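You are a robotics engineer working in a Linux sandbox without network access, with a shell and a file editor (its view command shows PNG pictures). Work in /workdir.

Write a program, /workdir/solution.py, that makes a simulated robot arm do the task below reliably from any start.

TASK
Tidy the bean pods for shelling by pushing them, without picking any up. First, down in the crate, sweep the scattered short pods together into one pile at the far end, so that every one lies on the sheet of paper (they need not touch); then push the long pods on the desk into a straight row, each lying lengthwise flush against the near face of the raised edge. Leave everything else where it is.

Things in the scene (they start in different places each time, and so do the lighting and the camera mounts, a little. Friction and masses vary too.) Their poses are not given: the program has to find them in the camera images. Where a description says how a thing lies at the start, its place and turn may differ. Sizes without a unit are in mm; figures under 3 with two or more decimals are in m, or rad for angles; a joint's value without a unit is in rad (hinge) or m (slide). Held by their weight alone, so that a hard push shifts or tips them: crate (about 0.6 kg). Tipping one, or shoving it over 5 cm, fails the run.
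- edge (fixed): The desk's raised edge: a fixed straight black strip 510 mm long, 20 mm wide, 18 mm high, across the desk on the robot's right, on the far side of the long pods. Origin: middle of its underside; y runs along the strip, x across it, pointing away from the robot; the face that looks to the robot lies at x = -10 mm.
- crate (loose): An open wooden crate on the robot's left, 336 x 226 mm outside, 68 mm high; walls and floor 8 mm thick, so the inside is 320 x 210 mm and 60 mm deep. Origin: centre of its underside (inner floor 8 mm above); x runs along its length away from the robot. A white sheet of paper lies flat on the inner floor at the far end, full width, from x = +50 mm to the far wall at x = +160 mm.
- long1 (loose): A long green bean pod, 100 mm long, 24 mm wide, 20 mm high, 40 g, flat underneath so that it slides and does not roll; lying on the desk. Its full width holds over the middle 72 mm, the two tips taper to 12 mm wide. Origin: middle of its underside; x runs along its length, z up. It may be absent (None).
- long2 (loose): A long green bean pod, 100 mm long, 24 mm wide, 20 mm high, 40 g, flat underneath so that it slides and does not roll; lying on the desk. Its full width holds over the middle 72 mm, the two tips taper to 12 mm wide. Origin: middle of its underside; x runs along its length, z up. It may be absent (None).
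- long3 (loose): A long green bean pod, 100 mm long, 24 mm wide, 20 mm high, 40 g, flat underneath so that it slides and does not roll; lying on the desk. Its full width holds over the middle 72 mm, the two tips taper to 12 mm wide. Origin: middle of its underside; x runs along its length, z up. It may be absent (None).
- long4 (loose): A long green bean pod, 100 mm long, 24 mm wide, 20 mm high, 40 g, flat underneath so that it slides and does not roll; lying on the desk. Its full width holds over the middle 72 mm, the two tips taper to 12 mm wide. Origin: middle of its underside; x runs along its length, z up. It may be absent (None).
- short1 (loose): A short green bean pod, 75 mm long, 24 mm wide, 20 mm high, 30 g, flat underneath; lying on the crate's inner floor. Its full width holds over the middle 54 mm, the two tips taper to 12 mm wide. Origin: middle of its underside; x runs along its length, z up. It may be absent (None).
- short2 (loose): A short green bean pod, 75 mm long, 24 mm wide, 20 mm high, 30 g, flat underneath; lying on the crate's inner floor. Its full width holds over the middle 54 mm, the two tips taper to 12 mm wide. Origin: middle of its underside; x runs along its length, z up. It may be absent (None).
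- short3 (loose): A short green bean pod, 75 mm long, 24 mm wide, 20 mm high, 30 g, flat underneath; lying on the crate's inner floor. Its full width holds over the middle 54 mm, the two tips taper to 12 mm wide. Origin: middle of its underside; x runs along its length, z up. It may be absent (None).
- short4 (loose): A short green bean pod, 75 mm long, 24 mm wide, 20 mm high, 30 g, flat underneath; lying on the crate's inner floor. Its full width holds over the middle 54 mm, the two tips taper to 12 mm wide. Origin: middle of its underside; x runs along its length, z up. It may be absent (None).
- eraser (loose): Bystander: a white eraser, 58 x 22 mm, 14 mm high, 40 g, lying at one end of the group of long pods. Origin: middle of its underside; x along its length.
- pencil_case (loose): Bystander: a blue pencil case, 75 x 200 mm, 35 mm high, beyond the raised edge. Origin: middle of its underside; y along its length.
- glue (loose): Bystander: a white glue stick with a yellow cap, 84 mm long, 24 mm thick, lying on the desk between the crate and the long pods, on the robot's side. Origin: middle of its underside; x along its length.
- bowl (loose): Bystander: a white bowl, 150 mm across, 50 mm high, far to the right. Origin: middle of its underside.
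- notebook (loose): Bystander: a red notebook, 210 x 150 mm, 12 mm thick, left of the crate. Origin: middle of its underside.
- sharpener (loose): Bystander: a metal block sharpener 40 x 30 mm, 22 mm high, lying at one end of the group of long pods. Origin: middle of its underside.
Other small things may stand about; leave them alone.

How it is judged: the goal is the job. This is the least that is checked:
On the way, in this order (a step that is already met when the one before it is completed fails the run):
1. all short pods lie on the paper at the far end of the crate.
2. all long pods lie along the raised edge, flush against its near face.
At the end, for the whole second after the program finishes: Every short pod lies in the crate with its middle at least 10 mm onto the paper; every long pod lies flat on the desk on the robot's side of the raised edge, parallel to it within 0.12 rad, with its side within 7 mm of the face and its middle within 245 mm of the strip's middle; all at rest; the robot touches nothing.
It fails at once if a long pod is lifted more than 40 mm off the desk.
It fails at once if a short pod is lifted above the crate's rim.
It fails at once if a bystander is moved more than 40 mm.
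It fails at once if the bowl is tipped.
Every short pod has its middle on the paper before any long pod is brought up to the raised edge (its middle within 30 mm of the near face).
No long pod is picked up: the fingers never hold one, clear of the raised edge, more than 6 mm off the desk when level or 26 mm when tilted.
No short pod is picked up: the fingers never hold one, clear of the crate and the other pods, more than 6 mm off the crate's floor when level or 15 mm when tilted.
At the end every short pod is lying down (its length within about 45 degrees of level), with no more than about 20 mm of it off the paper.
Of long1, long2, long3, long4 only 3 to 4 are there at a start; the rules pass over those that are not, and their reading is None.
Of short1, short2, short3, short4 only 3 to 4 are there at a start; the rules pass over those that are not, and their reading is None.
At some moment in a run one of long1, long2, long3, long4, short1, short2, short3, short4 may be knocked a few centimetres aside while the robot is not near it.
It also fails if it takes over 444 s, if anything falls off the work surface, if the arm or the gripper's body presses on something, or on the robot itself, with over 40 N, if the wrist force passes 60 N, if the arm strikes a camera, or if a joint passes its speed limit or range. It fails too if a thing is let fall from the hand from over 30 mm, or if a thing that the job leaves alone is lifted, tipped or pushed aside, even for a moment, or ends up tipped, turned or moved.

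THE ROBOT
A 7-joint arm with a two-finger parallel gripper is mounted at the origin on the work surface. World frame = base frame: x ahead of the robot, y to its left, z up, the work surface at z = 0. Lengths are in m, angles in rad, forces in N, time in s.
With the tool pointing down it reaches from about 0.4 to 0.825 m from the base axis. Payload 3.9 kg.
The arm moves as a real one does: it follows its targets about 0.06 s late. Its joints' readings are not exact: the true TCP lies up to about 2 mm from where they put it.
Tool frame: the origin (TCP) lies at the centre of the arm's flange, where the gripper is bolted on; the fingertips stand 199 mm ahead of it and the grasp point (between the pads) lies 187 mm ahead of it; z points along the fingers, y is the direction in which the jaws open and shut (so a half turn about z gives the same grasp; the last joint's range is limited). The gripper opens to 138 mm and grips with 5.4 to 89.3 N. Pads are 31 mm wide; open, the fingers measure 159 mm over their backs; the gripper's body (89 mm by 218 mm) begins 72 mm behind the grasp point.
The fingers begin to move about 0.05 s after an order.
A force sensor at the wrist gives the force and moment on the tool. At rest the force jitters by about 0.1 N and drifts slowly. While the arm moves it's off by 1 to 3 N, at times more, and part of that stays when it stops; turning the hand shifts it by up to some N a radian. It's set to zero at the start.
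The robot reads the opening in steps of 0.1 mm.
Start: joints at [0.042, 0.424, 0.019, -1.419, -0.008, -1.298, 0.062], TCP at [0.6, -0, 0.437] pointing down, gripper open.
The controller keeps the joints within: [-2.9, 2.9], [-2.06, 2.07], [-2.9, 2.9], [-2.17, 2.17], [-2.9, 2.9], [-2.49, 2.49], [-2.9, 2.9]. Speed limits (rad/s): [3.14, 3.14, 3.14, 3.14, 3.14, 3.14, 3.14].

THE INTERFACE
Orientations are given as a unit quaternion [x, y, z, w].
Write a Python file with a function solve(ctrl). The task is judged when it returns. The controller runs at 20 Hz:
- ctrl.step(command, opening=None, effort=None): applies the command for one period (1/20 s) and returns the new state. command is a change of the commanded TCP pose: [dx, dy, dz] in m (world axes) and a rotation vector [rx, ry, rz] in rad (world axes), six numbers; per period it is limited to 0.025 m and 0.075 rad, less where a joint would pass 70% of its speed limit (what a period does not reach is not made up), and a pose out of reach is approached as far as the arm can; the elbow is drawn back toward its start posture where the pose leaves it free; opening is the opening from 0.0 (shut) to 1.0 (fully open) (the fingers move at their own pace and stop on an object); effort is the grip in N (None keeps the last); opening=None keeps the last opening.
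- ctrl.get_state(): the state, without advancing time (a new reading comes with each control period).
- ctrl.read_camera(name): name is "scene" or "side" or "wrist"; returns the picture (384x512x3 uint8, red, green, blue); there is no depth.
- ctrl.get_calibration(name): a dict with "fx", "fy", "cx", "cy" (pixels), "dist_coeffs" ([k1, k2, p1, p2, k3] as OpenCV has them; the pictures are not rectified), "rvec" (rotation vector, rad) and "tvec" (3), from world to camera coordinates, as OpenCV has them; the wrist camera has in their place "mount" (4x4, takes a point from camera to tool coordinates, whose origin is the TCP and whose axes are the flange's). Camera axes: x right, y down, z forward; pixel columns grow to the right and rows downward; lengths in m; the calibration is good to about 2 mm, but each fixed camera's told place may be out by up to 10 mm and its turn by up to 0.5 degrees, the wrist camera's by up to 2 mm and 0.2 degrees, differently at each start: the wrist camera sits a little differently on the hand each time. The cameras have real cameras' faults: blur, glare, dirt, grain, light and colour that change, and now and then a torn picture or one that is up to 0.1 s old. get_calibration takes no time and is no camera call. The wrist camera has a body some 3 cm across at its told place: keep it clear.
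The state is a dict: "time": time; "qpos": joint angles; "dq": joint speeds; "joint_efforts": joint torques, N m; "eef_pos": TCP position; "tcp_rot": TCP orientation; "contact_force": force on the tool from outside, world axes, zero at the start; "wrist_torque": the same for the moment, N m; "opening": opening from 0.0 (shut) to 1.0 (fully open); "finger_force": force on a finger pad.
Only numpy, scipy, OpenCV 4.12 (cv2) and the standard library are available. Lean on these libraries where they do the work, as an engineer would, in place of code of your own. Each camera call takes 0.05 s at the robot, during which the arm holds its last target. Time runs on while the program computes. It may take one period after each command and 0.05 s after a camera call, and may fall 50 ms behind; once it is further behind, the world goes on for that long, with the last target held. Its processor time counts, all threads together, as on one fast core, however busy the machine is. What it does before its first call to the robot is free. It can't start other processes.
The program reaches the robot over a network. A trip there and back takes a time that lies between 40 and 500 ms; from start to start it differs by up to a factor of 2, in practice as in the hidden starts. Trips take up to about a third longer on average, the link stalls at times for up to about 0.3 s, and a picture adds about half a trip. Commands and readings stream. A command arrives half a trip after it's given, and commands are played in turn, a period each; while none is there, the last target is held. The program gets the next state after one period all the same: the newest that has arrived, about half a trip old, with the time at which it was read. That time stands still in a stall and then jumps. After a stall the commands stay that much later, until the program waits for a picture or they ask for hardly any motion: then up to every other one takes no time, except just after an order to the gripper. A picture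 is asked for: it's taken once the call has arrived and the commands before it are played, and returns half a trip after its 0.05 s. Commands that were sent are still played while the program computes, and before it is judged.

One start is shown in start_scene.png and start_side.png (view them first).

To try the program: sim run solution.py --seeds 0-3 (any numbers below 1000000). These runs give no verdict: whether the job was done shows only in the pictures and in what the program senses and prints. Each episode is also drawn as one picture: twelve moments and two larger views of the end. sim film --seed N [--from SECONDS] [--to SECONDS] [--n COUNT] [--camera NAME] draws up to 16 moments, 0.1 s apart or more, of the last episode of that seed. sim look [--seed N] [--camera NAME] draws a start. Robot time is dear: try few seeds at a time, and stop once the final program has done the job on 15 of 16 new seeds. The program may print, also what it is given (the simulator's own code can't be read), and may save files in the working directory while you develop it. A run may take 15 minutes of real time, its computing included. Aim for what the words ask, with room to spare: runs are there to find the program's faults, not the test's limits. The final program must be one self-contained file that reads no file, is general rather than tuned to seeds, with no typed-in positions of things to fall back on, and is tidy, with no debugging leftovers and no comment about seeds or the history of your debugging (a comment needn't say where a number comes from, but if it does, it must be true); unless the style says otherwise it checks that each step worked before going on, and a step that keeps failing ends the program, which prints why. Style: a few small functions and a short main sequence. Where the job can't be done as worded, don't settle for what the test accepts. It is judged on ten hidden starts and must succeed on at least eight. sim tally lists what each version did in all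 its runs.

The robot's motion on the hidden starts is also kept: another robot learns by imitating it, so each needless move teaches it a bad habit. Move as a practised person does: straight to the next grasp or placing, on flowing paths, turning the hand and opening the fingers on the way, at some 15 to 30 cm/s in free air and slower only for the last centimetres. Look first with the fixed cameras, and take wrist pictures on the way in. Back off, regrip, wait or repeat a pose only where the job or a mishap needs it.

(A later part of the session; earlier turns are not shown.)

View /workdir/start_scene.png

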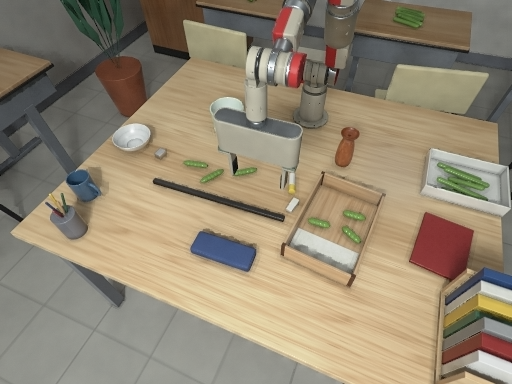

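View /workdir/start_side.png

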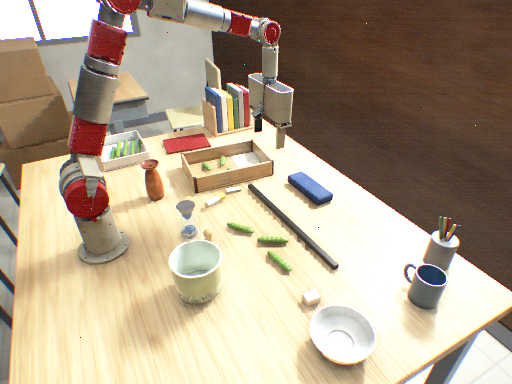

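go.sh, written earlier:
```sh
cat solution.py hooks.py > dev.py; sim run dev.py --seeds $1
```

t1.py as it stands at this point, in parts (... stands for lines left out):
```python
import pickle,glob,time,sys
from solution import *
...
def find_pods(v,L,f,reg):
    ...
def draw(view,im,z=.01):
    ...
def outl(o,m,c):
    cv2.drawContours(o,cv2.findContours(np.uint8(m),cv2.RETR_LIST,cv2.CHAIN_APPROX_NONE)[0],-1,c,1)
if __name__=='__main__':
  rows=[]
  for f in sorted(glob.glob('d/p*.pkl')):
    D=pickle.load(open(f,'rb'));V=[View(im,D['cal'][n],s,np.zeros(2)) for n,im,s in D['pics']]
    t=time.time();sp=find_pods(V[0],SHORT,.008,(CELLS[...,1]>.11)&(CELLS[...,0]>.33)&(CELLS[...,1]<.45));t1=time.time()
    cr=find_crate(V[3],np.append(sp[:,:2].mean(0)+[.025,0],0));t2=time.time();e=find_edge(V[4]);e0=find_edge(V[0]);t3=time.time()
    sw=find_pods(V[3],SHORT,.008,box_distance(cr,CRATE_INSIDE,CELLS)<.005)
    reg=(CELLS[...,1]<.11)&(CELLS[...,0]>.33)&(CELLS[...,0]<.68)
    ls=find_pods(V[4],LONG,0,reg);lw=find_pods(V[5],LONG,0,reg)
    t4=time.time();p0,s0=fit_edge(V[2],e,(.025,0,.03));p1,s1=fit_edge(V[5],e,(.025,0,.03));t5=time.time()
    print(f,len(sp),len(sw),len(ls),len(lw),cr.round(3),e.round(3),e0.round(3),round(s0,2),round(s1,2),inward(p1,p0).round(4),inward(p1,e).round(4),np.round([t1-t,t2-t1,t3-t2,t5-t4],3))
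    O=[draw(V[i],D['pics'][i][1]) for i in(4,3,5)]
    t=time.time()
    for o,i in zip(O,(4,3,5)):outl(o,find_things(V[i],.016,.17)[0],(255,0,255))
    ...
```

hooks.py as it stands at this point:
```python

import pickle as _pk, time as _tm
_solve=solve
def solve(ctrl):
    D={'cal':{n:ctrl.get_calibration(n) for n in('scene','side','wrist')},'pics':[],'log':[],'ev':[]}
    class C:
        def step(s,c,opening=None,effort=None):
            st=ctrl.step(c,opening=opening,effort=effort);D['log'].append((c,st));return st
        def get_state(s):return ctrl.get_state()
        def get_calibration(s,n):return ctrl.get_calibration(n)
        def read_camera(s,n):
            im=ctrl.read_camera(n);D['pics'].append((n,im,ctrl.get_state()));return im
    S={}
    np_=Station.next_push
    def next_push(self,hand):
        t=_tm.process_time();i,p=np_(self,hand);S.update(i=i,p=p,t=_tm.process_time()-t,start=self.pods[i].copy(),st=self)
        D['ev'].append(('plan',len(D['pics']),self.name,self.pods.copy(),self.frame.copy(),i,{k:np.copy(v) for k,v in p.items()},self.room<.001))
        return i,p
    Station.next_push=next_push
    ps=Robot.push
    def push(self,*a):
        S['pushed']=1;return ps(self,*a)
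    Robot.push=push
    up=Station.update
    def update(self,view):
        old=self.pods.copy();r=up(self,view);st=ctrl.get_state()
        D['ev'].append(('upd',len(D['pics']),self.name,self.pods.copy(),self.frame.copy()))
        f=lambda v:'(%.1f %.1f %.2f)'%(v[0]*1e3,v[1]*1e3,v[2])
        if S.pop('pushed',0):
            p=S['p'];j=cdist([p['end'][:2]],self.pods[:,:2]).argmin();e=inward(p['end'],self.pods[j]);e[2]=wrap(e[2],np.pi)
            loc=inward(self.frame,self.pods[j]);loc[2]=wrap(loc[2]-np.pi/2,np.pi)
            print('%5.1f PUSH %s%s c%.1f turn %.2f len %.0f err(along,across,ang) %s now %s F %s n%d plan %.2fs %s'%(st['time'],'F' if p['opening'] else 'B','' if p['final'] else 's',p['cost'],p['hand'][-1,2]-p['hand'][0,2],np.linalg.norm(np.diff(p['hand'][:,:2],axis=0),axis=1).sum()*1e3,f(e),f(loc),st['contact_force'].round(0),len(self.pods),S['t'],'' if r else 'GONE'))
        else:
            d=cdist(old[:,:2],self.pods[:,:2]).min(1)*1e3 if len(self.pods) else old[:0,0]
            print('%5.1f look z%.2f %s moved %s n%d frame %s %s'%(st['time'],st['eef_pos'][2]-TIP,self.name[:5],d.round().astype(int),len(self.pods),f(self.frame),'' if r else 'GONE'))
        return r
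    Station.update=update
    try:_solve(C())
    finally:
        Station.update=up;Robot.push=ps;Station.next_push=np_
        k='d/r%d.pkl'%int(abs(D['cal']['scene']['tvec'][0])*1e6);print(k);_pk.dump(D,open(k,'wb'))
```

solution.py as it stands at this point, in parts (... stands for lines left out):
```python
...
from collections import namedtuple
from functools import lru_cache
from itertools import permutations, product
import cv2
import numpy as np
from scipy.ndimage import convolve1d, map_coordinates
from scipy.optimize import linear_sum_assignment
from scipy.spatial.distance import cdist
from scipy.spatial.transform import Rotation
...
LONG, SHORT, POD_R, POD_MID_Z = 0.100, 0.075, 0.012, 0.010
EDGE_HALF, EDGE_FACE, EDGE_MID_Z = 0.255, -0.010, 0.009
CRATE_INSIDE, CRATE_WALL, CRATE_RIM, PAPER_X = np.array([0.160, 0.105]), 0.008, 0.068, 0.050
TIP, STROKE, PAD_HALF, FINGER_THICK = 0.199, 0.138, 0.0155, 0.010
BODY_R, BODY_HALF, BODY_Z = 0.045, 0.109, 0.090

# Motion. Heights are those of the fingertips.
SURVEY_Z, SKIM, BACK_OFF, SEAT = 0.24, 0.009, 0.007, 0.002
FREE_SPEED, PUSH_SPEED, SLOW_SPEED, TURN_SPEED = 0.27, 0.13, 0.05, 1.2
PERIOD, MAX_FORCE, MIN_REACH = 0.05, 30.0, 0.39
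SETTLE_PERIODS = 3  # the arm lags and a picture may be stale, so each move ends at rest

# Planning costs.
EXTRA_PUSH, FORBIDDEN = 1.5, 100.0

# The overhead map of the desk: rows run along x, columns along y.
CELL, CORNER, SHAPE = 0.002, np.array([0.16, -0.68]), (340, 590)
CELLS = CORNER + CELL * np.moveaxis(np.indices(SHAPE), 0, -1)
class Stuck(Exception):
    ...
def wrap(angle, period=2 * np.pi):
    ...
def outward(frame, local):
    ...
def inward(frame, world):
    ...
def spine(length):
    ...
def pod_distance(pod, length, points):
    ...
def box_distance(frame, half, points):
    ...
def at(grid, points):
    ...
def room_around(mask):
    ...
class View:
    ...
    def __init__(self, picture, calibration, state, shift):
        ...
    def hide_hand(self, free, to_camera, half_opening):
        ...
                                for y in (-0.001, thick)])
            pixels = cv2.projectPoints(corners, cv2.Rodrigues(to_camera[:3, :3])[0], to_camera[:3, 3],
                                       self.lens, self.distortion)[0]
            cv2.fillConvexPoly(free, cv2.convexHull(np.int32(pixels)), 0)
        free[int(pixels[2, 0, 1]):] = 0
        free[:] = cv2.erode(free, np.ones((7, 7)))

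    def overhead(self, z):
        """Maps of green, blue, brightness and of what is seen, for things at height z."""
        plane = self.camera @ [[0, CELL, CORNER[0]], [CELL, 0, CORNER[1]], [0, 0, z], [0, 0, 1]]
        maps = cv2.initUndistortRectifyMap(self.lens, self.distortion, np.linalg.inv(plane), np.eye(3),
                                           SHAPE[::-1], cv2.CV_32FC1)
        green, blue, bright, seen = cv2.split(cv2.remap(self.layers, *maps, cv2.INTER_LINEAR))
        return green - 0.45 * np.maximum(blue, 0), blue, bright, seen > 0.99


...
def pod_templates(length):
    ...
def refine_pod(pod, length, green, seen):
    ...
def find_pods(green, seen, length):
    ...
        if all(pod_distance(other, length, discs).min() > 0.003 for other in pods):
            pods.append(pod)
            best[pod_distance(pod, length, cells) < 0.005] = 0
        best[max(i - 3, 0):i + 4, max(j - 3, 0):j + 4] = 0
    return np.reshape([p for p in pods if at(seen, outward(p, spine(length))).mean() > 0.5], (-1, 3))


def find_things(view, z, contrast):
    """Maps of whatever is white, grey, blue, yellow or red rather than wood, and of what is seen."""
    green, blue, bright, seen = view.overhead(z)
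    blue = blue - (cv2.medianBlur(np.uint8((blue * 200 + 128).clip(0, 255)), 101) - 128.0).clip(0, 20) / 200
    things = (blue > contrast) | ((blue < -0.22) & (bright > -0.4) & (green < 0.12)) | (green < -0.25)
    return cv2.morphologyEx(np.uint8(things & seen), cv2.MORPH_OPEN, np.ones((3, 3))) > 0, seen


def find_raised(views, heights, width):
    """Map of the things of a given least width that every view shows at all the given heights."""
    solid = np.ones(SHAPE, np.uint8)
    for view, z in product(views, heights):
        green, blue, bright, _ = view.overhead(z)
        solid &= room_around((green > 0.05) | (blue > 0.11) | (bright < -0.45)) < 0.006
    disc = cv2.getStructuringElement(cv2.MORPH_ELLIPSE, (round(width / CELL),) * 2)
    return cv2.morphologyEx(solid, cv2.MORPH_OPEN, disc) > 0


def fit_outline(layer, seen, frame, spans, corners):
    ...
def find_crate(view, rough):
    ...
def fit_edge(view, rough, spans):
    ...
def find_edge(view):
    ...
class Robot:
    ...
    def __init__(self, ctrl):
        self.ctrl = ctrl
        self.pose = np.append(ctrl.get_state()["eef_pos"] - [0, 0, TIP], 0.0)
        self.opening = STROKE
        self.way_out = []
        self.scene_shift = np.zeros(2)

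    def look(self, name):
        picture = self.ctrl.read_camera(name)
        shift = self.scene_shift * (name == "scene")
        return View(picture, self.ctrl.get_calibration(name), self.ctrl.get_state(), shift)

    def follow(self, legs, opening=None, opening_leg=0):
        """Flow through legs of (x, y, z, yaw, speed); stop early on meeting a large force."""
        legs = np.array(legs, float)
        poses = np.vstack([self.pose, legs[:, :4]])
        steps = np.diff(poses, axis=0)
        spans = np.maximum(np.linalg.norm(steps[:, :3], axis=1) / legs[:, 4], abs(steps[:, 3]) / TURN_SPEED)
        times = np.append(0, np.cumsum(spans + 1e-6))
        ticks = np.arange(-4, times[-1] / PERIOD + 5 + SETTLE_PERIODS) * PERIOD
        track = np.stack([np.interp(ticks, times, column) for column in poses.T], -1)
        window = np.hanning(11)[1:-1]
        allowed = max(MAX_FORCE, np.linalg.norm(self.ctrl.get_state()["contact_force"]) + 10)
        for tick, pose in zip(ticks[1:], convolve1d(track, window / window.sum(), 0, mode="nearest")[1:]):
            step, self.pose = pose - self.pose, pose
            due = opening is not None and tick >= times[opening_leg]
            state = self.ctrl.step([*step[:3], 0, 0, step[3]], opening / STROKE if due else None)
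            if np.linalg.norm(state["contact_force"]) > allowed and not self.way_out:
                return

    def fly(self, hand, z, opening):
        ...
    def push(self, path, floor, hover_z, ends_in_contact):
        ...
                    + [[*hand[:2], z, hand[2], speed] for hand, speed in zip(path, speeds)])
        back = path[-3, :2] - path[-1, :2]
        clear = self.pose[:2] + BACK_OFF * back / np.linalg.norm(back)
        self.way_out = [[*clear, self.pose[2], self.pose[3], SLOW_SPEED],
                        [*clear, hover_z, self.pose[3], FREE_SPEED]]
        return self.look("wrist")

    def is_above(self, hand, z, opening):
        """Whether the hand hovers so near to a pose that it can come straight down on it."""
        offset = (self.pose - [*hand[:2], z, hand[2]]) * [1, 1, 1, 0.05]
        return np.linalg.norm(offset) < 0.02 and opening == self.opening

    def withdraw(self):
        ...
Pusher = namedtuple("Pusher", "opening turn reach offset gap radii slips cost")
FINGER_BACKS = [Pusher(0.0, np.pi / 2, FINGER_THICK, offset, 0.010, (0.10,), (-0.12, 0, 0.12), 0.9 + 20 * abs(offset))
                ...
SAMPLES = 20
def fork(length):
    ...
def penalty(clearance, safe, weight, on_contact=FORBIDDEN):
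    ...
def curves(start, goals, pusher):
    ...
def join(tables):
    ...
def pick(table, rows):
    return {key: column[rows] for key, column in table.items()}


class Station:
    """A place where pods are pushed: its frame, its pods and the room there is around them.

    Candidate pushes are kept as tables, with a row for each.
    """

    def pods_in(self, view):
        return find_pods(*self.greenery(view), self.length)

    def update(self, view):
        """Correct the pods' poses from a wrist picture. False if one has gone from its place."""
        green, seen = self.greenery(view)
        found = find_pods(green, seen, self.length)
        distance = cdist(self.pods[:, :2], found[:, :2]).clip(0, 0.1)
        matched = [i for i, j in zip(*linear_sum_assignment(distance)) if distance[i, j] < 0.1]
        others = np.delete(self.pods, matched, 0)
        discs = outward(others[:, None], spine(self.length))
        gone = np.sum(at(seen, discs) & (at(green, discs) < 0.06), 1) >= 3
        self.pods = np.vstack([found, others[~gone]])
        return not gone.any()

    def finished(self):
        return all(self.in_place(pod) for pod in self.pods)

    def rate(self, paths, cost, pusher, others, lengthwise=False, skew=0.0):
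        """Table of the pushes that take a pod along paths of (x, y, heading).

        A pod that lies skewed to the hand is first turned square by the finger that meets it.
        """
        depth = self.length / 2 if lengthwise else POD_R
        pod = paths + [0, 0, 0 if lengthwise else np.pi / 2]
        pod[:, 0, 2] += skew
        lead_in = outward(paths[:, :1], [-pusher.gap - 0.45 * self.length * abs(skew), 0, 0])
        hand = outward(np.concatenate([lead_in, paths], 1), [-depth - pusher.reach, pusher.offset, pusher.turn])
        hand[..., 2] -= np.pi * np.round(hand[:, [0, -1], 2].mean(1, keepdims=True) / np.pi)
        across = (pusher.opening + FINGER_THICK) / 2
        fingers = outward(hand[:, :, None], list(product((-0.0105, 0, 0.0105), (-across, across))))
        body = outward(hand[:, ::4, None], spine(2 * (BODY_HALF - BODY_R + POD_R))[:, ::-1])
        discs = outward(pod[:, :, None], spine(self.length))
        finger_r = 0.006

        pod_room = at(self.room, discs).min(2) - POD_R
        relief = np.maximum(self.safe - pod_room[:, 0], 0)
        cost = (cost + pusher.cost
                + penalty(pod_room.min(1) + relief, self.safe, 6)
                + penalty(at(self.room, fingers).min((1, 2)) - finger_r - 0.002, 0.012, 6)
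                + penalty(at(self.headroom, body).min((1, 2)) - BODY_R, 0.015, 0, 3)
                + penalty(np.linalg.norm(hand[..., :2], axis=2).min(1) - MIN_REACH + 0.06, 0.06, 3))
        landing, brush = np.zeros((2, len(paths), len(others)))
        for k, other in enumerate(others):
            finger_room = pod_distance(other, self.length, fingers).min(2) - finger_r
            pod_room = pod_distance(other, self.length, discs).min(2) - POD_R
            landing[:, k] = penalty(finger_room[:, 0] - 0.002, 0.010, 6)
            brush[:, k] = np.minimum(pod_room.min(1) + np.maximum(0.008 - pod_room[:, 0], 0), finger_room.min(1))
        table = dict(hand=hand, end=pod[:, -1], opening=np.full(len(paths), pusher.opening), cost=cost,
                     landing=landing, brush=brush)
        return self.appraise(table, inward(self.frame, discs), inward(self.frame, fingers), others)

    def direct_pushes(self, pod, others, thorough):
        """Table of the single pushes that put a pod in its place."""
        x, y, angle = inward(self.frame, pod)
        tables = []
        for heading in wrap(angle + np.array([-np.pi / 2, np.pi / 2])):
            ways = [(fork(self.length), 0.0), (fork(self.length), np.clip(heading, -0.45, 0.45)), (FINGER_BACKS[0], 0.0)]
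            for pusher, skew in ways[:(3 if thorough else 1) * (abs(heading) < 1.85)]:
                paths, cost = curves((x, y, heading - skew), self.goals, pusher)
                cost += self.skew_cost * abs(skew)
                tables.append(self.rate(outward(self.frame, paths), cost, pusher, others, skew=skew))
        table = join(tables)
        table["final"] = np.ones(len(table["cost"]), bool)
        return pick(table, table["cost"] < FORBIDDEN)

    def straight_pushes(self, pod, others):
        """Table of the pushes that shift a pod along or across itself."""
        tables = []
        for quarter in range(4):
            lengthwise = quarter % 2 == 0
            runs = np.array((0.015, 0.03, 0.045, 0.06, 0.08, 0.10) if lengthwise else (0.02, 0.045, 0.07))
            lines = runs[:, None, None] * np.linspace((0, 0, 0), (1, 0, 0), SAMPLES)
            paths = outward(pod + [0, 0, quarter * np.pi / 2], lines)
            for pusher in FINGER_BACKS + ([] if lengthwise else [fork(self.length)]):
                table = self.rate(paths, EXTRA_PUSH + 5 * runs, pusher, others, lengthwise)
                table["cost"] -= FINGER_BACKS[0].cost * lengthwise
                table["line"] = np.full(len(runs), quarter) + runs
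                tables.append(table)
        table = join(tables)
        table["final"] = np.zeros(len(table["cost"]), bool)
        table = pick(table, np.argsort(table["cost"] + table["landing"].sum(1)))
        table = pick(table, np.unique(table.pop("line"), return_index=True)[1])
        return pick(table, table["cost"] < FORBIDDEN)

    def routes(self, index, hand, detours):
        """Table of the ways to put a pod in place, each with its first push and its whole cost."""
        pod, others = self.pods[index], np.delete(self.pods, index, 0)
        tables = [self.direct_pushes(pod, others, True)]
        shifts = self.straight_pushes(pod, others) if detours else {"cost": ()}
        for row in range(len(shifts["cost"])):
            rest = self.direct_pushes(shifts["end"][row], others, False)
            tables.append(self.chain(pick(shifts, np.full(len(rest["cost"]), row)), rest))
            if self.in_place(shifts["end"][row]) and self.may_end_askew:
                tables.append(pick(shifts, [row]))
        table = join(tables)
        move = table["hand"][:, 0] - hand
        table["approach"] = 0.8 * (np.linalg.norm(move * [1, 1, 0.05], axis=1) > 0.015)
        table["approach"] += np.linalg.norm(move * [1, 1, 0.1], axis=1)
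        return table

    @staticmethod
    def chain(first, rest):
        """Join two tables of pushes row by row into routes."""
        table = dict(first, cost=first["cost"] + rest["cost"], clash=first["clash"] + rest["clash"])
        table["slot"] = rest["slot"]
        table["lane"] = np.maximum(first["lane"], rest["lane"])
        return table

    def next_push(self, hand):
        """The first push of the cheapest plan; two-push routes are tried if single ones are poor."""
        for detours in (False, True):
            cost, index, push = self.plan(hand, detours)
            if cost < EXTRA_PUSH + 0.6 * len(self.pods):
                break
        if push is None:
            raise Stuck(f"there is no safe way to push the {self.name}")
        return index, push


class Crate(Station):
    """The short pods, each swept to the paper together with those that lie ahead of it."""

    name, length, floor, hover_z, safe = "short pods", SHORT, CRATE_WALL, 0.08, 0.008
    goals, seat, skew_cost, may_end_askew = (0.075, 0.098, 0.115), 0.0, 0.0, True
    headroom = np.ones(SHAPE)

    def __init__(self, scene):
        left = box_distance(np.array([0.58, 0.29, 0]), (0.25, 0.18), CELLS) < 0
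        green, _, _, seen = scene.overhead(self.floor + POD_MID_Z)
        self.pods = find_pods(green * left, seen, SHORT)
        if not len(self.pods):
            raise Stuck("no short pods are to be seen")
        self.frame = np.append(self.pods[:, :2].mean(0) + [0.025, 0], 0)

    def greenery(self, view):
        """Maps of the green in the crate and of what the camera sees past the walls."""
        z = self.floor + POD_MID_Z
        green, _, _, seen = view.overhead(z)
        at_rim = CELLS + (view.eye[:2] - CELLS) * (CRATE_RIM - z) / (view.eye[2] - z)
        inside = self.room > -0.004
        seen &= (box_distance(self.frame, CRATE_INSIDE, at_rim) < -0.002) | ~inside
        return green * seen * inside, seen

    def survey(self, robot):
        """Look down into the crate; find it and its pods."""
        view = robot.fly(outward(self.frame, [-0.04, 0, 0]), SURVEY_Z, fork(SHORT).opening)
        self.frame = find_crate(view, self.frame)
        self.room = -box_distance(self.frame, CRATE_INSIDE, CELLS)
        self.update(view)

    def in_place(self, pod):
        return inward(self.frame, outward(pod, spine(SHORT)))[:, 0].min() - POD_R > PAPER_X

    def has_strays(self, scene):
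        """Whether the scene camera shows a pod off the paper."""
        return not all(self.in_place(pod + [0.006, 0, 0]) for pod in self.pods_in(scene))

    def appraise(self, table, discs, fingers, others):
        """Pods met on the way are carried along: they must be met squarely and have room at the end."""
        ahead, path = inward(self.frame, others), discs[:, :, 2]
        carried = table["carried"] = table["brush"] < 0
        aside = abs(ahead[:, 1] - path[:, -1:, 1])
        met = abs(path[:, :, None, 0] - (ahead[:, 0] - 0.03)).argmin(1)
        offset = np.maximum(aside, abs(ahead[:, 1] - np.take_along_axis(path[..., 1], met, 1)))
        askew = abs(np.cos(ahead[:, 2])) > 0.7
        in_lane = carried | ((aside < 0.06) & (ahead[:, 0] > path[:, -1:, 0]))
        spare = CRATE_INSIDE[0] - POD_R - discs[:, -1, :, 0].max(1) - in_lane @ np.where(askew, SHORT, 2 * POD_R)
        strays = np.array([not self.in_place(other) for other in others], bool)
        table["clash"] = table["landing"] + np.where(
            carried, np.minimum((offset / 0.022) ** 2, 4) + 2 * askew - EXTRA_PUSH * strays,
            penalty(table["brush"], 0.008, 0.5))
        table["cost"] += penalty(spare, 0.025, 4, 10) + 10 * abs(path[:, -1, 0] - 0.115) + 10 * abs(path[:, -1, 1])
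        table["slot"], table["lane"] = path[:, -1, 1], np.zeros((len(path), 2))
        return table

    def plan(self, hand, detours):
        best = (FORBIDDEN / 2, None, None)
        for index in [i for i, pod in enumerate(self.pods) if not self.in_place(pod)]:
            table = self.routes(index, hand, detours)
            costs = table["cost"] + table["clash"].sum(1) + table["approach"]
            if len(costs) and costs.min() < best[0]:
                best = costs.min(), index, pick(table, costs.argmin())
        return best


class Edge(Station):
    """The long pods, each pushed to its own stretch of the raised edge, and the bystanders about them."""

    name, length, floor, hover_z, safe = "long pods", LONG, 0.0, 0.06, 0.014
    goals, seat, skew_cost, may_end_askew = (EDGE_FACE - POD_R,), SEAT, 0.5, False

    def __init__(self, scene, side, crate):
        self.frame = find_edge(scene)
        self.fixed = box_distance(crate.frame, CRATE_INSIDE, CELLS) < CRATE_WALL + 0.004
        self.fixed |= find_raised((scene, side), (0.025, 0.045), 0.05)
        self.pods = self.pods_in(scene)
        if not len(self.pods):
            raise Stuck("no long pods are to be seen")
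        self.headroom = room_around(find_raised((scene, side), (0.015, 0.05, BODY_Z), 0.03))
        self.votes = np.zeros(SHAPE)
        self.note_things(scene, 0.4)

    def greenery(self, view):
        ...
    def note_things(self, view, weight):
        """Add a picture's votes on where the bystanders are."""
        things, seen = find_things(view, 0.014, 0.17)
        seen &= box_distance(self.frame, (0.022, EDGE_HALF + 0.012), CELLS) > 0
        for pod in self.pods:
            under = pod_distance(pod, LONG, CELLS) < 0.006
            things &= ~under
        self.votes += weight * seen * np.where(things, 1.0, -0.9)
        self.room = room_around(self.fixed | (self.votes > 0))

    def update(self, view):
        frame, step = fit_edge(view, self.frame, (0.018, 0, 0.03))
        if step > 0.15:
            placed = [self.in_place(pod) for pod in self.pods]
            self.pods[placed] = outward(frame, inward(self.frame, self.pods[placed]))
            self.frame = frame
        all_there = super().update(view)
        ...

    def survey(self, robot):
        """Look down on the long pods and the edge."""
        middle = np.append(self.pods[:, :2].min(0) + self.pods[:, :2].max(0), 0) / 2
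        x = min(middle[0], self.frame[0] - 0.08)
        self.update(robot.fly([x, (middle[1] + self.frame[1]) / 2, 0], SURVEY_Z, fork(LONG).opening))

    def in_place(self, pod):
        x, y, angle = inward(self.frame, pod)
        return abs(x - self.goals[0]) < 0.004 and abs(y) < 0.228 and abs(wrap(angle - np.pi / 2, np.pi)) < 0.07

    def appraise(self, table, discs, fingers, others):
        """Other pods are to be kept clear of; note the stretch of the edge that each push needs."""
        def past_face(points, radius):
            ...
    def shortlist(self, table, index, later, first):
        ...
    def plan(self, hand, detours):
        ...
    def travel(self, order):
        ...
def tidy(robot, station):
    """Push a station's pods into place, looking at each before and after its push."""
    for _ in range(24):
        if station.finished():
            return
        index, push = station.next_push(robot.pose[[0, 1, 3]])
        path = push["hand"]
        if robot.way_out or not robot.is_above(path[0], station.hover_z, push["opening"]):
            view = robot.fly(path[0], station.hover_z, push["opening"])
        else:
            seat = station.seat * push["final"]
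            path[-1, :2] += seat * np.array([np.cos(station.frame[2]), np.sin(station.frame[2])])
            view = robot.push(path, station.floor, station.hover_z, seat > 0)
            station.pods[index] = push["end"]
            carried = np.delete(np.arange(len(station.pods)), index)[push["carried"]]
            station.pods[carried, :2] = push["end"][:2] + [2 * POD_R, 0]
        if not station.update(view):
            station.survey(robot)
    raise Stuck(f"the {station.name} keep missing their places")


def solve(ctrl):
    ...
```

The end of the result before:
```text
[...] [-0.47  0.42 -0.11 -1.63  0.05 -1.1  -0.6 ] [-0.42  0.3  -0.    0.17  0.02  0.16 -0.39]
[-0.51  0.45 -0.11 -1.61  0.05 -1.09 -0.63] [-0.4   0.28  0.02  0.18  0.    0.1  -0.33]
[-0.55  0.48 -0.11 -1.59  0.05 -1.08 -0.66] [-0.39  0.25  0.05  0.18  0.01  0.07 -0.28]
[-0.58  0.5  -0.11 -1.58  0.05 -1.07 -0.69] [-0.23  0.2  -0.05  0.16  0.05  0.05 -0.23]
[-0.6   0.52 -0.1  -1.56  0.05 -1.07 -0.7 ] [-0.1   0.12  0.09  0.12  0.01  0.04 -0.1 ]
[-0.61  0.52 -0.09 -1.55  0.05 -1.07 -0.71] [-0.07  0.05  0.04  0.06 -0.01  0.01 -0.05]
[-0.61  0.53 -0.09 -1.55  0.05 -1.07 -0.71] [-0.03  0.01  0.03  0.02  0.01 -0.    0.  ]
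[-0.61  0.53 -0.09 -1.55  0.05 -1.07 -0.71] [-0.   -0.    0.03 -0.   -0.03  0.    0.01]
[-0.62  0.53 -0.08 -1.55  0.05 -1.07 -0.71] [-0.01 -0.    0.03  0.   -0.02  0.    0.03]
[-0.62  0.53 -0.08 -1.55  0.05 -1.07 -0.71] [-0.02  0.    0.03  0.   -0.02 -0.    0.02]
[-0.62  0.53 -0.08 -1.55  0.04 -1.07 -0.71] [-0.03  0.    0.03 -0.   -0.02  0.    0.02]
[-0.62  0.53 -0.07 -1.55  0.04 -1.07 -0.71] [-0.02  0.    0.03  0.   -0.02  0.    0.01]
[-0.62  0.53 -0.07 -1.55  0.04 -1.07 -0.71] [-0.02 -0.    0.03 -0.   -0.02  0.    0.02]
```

```bash
cd /workdir; cat > ed4.py <<'E'
s=open('solution.py').read()
def rep(a,b):
    global s
    assert s.count(a)>=1,a
    s=s.replace(a,b)
def between(a,b,new):
    global s
    i=s.index(a);j=s.index(b,i);s=s[:i]+new+s[j:]
rep("0.24, 0.009, 0.007, 0.002","0.24, 0.009, 0.008, 0.0035")
rep("SETTLE_PERIODS = 3  # the arm lags and a picture may be stale, so each move ends at rest\n","")
rep("0.27, 0.13, 0.05, 1.2","0.28, 0.13, 0.07, 1.25")
between("    def follow(self","    def is_above",'''    def follow(self, legs, opening=None, opening_leg=0, max_force=np.inf):
        """Flow through legs of (x, y, z, yaw, speed). False if too large a force ends the move."""
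        legs = np.array(legs, float)
        poses = np.vstack([self.pose, legs[:, :4]])
        steps = np.diff(poses, axis=0)
        spans = np.maximum(np.linalg.norm(steps[:, :3], axis=1) / legs[:, 4], abs(steps[:, 3]) / TURN_SPEED)
        times = np.append(0, np.cumsum(spans + 1e-6))
        # A long, soft stop keeps the arm from swaying while the next picture is taken.
        beats = np.arange(15) + 0.5
        pace = np.convolve(np.ones(int(times[-1] / PERIOD) + 1), beats * np.exp(-beats / 2.7))
        clock = np.pad(np.append(0, np.cumsum(pace)) / pace.sum() * times[-1], (2, 3), "edge")
        track = np.stack([np.interp(clock, times, column) for column in poses.T], -1)
        rounding = np.hanning(9)[1:-1]
        for now, pose in zip(clock, convolve1d(track, rounding / rounding.sum(), 0, mode="nearest")):
            step, self.pose = pose - self.pose, pose
            due = opening is not None and now >= times[opening_leg]
            state = self.ctrl.step([*step[:3], 0, 0, step[3]], opening / STROKE if due else None)
            if np.linalg.norm(state["contact_force"]) > max_force:
                return False
        return True

    def fly(self, hand, z, opening):
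        """Leave the last push, go to a hand pose at height z and take a wrist picture."""
        self.follow(self.way_out + [[*hand[:2], z, hand[2], FREE_SPEED]], opening, len(self.way_out))
        self.opening, self.way_out = opening, []
        view = self.look("wrist")
        reached = self.ctrl.get_state()["eef_pos"] - [0, 0, TIP]
        if not self.in_step or np.linalg.norm(reached - self.pose[:3]) > 0.008:
            self.pose[:3], self.in_step = reached, True
        return view

    def push(self, path, floor, hover_z):
        """Come down at the start of a hand path, follow it and take a wrist picture."""
        z = floor + SKIM
        legs = [[*path[0, :2], z + 0.025, path[0, 2], 0.2]] + [[*hand[:2], z, hand[2], PUSH_SPEED] for hand in path]
        legs[2][4] = SLOW_SPEED
        if self.follow(legs, max_force=MAX_FORCE):
            back = path[-3, :2] - path[-1, :2]
            clear = self.pose[:2] + BACK_OFF * back / np.linalg.norm(back)
            self.way_out = [[*clear, z, self.pose[3], SLOW_SPEED], [*clear, hover_z, self.pose[3], FREE_SPEED]]
        else:
            self.follow([[*self.pose[:2], hover_z, self.pose[3], FREE_SPEED]])
        return self.look("wrist")

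''')
rep("        self.opening = STROKE\n","        self.in_step = False  # whether the pose has been checked against the arm's own reading\n        self.opening = STROKE\n")
rep("station.hover_z, seat > 0)","station.hover_z)")
rep('''    def overhead(self, z):''','''    def move(self, seen_at, lies_at):
        """Correct the camera's pose so that a thing seen at one pose appears where it lies."""
        x, y, turn = outward(seen_at, inward(lies_at, np.zeros(3)))
        c, s = np.cos(turn), np.sin(turn)
        self.camera = self.camera @ [[c, -s, 0, x], [s, c, 0, y], [0, 0, 1, 0], [0, 0, 0, 1]]

    def overhead(self, z):''')
between("def find_things","def find_raised",'''def find_things(view):
    """Maps of the low things that are white, grey, yellow or red rather than wood, and of what is seen."""
    green, blue, bright, seen = view.overhead(0.014)
    blue = blue - (cv2.medianBlur(np.uint8((blue * 200 + 128).clip(0, 255)), 101) - 128.0).clip(0, 20) / 200
    yellow = -blue * ((bright > -0.4) & (green < 0.12))
    colour = np.maximum.reduce([blue / 0.17, yellow / 0.22, -green / 0.25]) * seen
    sure, faint = (cv2.morphologyEx(np.uint8(colour > level), cv2.MORPH_OPEN, np.ones((3, 3))) > 0
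                   for level in (1.0, 0.5))
    return faint & (room_around(sure) < 0.012), seen


''')
rep("find_things(view, 0.014, 0.17)","find_things(view)")
rep('''        for pod in self.pods:
            under = pod_distance(pod, LONG, CELLS) < 0.006
            things &= ~under
        self.votes += weight * seen * np.where(things, 1.0, -0.9)
''','''        for pod in self.pods:
            things[things] = pod_distance(pod, LONG, CELLS[things]) > 0.006
        self.votes += weight * seen * np.where(things, 1.0, -0.6)
''')
between("    def update(self, view):\n        frame, step","    def in_place(self, pod):\n        x, y, angle",'''    def align(self, view):
        """Average what a wrist picture shows of the edge into its pose, and fit the picture to that."""
        seen_at, step = fit_edge(view, self.frame, (0.018, 0, 0.03))
        if step < 0.15:
            return
        along = inward(seen_at, view.eye[:2])[1] + 0.5 * view.eye[2] * np.array([-1, 1])
        self.marks += list(outward(seen_at, np.c_[[0, 0], along.clip(-EDGE_HALF, EDGE_HALF)]))
        marks = inward(self.frame, np.array(self.marks))
        slope, offset = np.polyfit(marks[:, 1], marks[:, 0], 1)
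        frame = outward(self.frame, [offset, 0, -slope])
        self.pods, self.frame = outward(frame, inward(self.frame, self.pods)), frame
        view.move(seen_at, frame)

    def update(self, view):
        self.align(view)
        all_there = super().update(view)
        self.note_things(view, 1.0)
        return all_there

    def survey(self, robot):
        """Look down on the long pods and the edge."""
        middle = (self.pods[:, :2].min(0) + self.pods[:, :2].max(0)) / 2
        x = np.clip(self.frame[0] - 0.14, middle[0] - 0.03, middle[0] + 0.01)
        view = robot.fly([x, (middle[1] + self.frame[1]) / 2, 0], SURVEY_Z, fork(LONG).opening)
        seen_at, step = fit_edge(view, self.frame, (0.018, 0.025, 0.03))
        if step > 0.15 and not self.marks:
            self.frame = seen_at
        self.update(view)

''')
rep("        self.votes = np.zeros(SHAPE)\n","        self.votes, self.marks = np.zeros(SHAPE), []\n")
rep("LONG, 0.0, 0.06, 0.014","LONG, 0.0, 0.06, 0.016")
rep("abs(x - self.goals[0]) < 0.004","-0.003 < x - self.goals[0] < 0.007")
rep('table["approach"] = 0.8 *','table["approach"] = 1.4 *')
rep("if cost < EXTRA_PUSH + 0.6 * len(self.pods):","if push is not None and cost - push[\"approach\"] < EXTRA_PUSH + 0.6 * len(self.pods):")
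open('solution.py','w').write(s)
s=open('t1.py').read();s=s.replace("find_things(V[i],.016,.17)","find_things(V[i])").replace("fit_edge(V[5],e,(.025,0,.03))","fit_edge(V[5],e,(.018,.025,.03))");open('t1.py','w').write(s)
s=open('hooks.py').read();s=s.replace("f(self.frame),''","f(self.frame)+str((inward(self.frame,self.pods)[:,:2]*1e3).round().astype(int).tolist() if st['eef_pos'][2]>.4 else ''),''");open('hooks.py','w').write(s)
E
python3 ed4.py; python3 t1.py | head -8; sh go.sh 2-4
```

View /workdir/b.png

```text
d/p184915.pkl 3 2 3 2 [ 0.528  0.291 -0.084] [ 0.569 -0.242 -0.05 ] [ 0.569 -0.242 -0.05 ] 0.23 0.47 [-0.0032 -0.0051 -0.0015] [-0.0064 -0.0052  0.02  ] [0.066 0.046 0.204 0.089]
d/p187094.pkl 4 4 3 3 [ 0.541  0.252 -0.015] [ 0.581 -0.244 -0.009] [ 0.581 -0.244 -0.01 ] 0.29 0.52 [-0.0037 -0.0005  0.0057] [ 0.0126 -0.0001  0.0203] [0.061 0.039 0.198 0.092]
d/p200423.pkl 4 4 4 3 [ 0.559  0.318 -0.058] [ 0.658 -0.184 -0.003] [ 0.658 -0.183 -0.007] 0.33 0.42 [-0.0048  0.0025 -0.0057] [0.0074 0.0028 0.0253] [0.065 0.037 0.187 0.114]
d/p217623.pkl 4 3 4 4 [0.518 0.27  0.044] [ 0.609 -0.197 -0.04 ] [ 0.608 -0.197 -0.04 ] 0.37 0.56 [-0.0048  0.0052 -0.0071] [-0.0063  0.0053  0.0086] [0.058 0.048 0.265 0.117]
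d/p223121.pkl 3 3 4 4 [ 0.584  0.289 -0.041] [ 0.636 -0.222  0.035] [ 0.635 -0.222  0.035] 0.25 0.42 [-0.0058 -0.0082 -0.0041] [ 0.0078 -0.008   0.0078] [0.062 0.06  0.248 0.089]
d/p229859.pkl 3 3 3 3 [ 0.528  0.243 -0.094] [ 0.54  -0.189  0.015] [ 0.54  -0.188  0.015] 0.29 0.5 [-0.0041  0.0015 -0.0097] [0.0082 0.0017 0.0151] [0.047 0.037 0.145 0.063]
d/p230520.pkl 4 4 4 4 [ 0.469  0.221 -0.005] [ 0.625 -0.23   0.058] [ 0.625 -0.229  0.056] 0.27 0.5 [-0.0052  0.0116 -0.0044] [0.0064 0.0118 0.0175] [0.066 0.046 0.208 0.105]
d/p243902.pkl 4 3 3 3 [ 0.482  0.266 -0.119] [ 0.655 -0.212 -0.025] [ 0.656 -0.212 -0.027] 0.37 0.51 [-0.005  -0.0054 -0.0045] [ 0.0009 -0.0052  0.0193] [0.06  0.044 0.249 0.059]
seed 2: ran (57.02 s, 4.12 s of it while the program computed)
  peaks (forces smoothed over 0.04 s; joint_speed as a share of its limit): {'wrist_N': 6.28, 'joint_speed': 0.35}
  printed:
      3.0 look z0.25 short moved [13 11 14  4] n4 frame (469.5 222.7 -0.02)[[-72, -67], [-77, 58], [12, 45], [4, -53]] 
      5.7 look z0.08 short moved [1 2 0 0] n4 frame (469.5 222.7 -0.02) 
      9.3 PUSH F c0.7 turn 0.00 len 204 err(along,across,ang) (0.4 -1.5 -0.05) now (99.5 33.4 -0.05) F [ 0. -0. -0.] n4 plan 0.20s 
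     11.8 look z0.08 short moved [0 0 3 3] n4 frame (469.5 222.7 -0.02) 
     15.4 PUSH F c1.5 turn 0.00 len 196 err(along,across,ang) (-6.8 -2.0 -0.04) now (100.0 -56.8 -0.04) F [ 0. -0. -0.] n4 plan 0.09s 
     18.7 look z0.24 long  moved [11  7  2  5] n4 frame (618.8 -245.7 0.03)[[-111, 279], [-146, -151], [-138, 181], [-191, -36]] 
     21.7 look z0.06 long  moved [1 0 1 0] n4 frame (617.7 -245.7 0.04) 
     24.1 PUSH Bs c10.6 turn 0.00 len 25 err(along,across,ang) (2.2 0.5 0.01) now (-112.8 296.5 0.04) F [ 0. -0. -0.] n4 plan 0.86s 
     26.6 look z0.06 long  moved [2 3 0 0] n4 frame (617.5 -245.7 0.04) 
     31.0 PUSH F c3.4 turn -0.03 len 168 err(along,across,ang) (9.4 -0.6 -0.01) now (-20.9 214.2 -0.01) F [-5. -2.  2.] n4 plan 0.90s 
     34.0 look z0.06 long  moved [0 0 5 0] n4 frame (617.2 -245.7 0.04) 
     38.0 PUSH F c0.8 turn 0.62 len 181 err(along,across,ang) (-5.7 -1.7 0.00) now (-21.0 -68.3 0.00) F [-0. -0. -0.] n4 plan 0.09s 
     40.4 look z0.06 long  moved [0 0 0 5] n4 frame (617.7 -245.7 0.04) 
     45.4 PUSH F c1.1 turn -0.44 len 288 err(along,across,ang) (-3.9 -1.7 0.02) now (-21.4 -210.5 0.02) F [ 0.  0. -1.] n4 plan 0.46s 
     48.5 look z0.06 long  moved [0 0 0 3] n4 frame (618.3 -245.7 0.04) 
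     52.7 PUSH F c0.8 turn -0.08 len 216 err(along,across,ang) (-2.2 -1.0 0.01) now (-21.0 65.7 0.01) F [-3. -2.  1.] n4 plan 0.02s 
     55.2 look z0.24 long  moved [ 7  1  1 10] n4 frame (618.1 -245.7 0.04)[[-24, 224], [-21, -212], [-20, -67], [-22, 73]] 
    Done: 4 short pods on the paper, 4 long pods along the edge.
    d/r230520.pkl
seed 3: ran (47.74 s, 2.68 s of it while the program computed)
  peaks (forces smoothed over 0.04 s; joint_speed as a share of its limit): {'wrist_N': 8.85, 'joint_speed': 0.32}
  printed:
      3.4 look z0.25 short moved [4 2 4] n3 frame (528.1 245.7 -0.09)[[-70, 48], [-68, -50], [1, -53]] 
      6.3 look z0.08 short moved [2 2 2] n3 frame (528.1 245.7 -0.09) 
      9.9 PUSH F c0.8 turn 0.00 len 182 err(along,across,ang) (-4.3 -2.0 0.00) now (100.0 -54.5 0.00) F [ 0. -0. -0.] n3 plan 0.14s 
     12.5 look z0.08 short moved [0 0 2] n3 frame (528.1 245.7 -0.09) 
     16.4 PUSH F c0.6 turn -0.34 len 204 err(along,across,ang) (1.8 0.4 -0.01) now (114.6 30.5 -0.01) F [ 0. -0. -1.] n3 plan 0.07s 
     20.3 look z0.24 long  moved [4 3 9] n3 frame (531.5 -198.0 -0.01)[[-91, -48], [-84, 210], [-53, -242]] 
     23.3 look z0.06 long  moved [2 0 0] n3 frame (531.5 -198.0 -0.01) 
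     26.2 PUSH F c0.1 turn 0.36 len 85 err(along,across,ang) (-4.3 -1.8 0.00) now (-20.9 -56.8 0.00) F [-1.  0. -1.] n3 plan 0.28s 
     29.2 look z0.06 long  moved [0 0 5] n3 frame (532.2 -198.0 -0.01) 
     31.9 PUSH Bs c4.8 turn 0.00 len 55 err(along,across,ang) (4.0 -3.8 0.05) now (-47.8 -189.9 0.11) F [ 0.  0. -1.] n3 plan 0.23s 
     34.0 look z0.06 long  moved [5 2 0] n3 frame (533.1 -198.0 -0.00) 
     36.4 PUSH F c0.0 turn -0.10 len 46 err(along,across,ang) (6.4 -1.7 0.00) now (-20.5 -185.0 0.00) F [-1. -0.  0.] n3 plan 0.02s 
     39.8 look z0.06 long  moved [0 0 5] n3 frame (533.3 -198.0 -0.00) 
     42.4 PUSH B c1.0 turn 0.41 len 83 err(along,across,ang) (-0.9 -0.3 0.03) now (-20.3 194.0 0.03) F [-8. -2.  4.] n3 plan 0.02s 
     45.7 look z0.24 long  moved [12  2 16] n3 frame (532.5 -198.0 0.00)[[-21, -187], [-20, -59], [-25, 205]] 
    Done: 3 short pods on the paper, 3 long pods along the edge.
    d/r229859.pkl
seed 4: ran (48.92 s, 1.75 s of it while the program computed)
  peaks (forces smoothed over 0.04 s; joint_speed as a share of its limit): {'wrist_N': 11.73, 'joint_speed': 0.33}
  printed:
      3.4 look z0.25 short moved [12 12 14] n3 frame (525.6 294.3 -0.09)[[-65, -48], [4, -48], [8, 48]] 
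      6.1 look z0.08 short moved [2 1 1] n3 frame (525.6 294.3 -0.09) 
      9.6 PUSH F c0.8 turn 0.00 len 181 err(along,across,ang) (0.4 -3.2 -0.01) now (101.2 -47.9 -0.01) F [ 0. -0. -0.] n3 plan 0.11s 
     11.8 look z0.08 short moved [3 3 1] n3 frame (525.6 294.3 -0.09) 
     14.9 PUSH F c0.5 turn -0.22 len 124 err(along,across,ang) (-1.3 -0.6 -0.01) now (115.6 30.6 -0.01) F [ 0. -0. -0.] n3 plan 0.03s 
     18.8 look z0.24 long  moved [11 10  9] n3 frame (576.8 -234.0 -0.07)[[-135, 238], [-114, 67], [-175, 5]] 
     21.5 look z0.06 long  moved [0 5 5] n3 frame (576.8 -234.0 -0.07) 
     25.3 PUSH F c0.6 turn 0.31 len 221 err(along,across,ang) (3.8 0.1 -0.00) now (-21.1 -111.8 0.00) F [-7.  1.  4.] n3 plan 0.05s 
     27.8 look z0.06 long  moved [0 1 0] n3 frame (576.1 -233.9 -0.07) 
     30.6 PUSH F c0.1 turn -0.27 len 109 err(along,across,ang) (0.2 -0.2 -0.00) now (-21.0 65.4 -0.00) F [-7.  2.  7.] n3 plan 0.05s 
     33.2 look z0.06 long  moved [0 0 6] n3 frame (575.3 -233.9 -0.07) 
     36.4 PUSH F c0.2 turn 0.00 len 142 err(along,across,ang) (-2.5 -0.4 -0.01) now (-20.3 194.9 -0.01) F [-8. -2.  6.] n3 plan 0.03s 
     39.2 look z0.24 long  moved [10  3  5] n3 frame (574.4 -233.8 -0.07)[[-23, 65], [-23, -108], [-26, 203]] 
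     42.1 look z0.06 long  moved [1 0 2] n3 frame (574.2 -233.8 -0.07) 
     44.1 PUSH F c0.0 turn -0.01 len 22 err(along,across,ang) (1.1 -1.1 -0.00) now (-20.6 202.4 -0.00) F [-7.  0.  5.] n3 plan 0.00s 
     47.0 look z0.24 long  moved [2 3 0] n3 frame (573.8 -233.8 -0.07)[[-23, 65], [-23, -108], [-22, 202]] 
    Done: 3 short pods on the paper, 3 long pods along the edge.
    d/r184915.pkl
seed 2 drawn, picture: /workdir/pics/film_21_2.png
seed 3 drawn, picture: /workdir/pics/film_21_3.png
seed 4 drawn, picture: /workdir/pics/film_21_4.png
3 run
Traceback (most recent call last):
  File "/workdir/t1.py", line 15, in <module>
    D=pickle.load(open(f,'rb'));V=[View(im,D['cal'][n],s,np.zeros(2)) for n,im,s in D['pics']]
                                                                                    ~^^^^^^^^
TypeError: list indices must be integers or slices, not str
```

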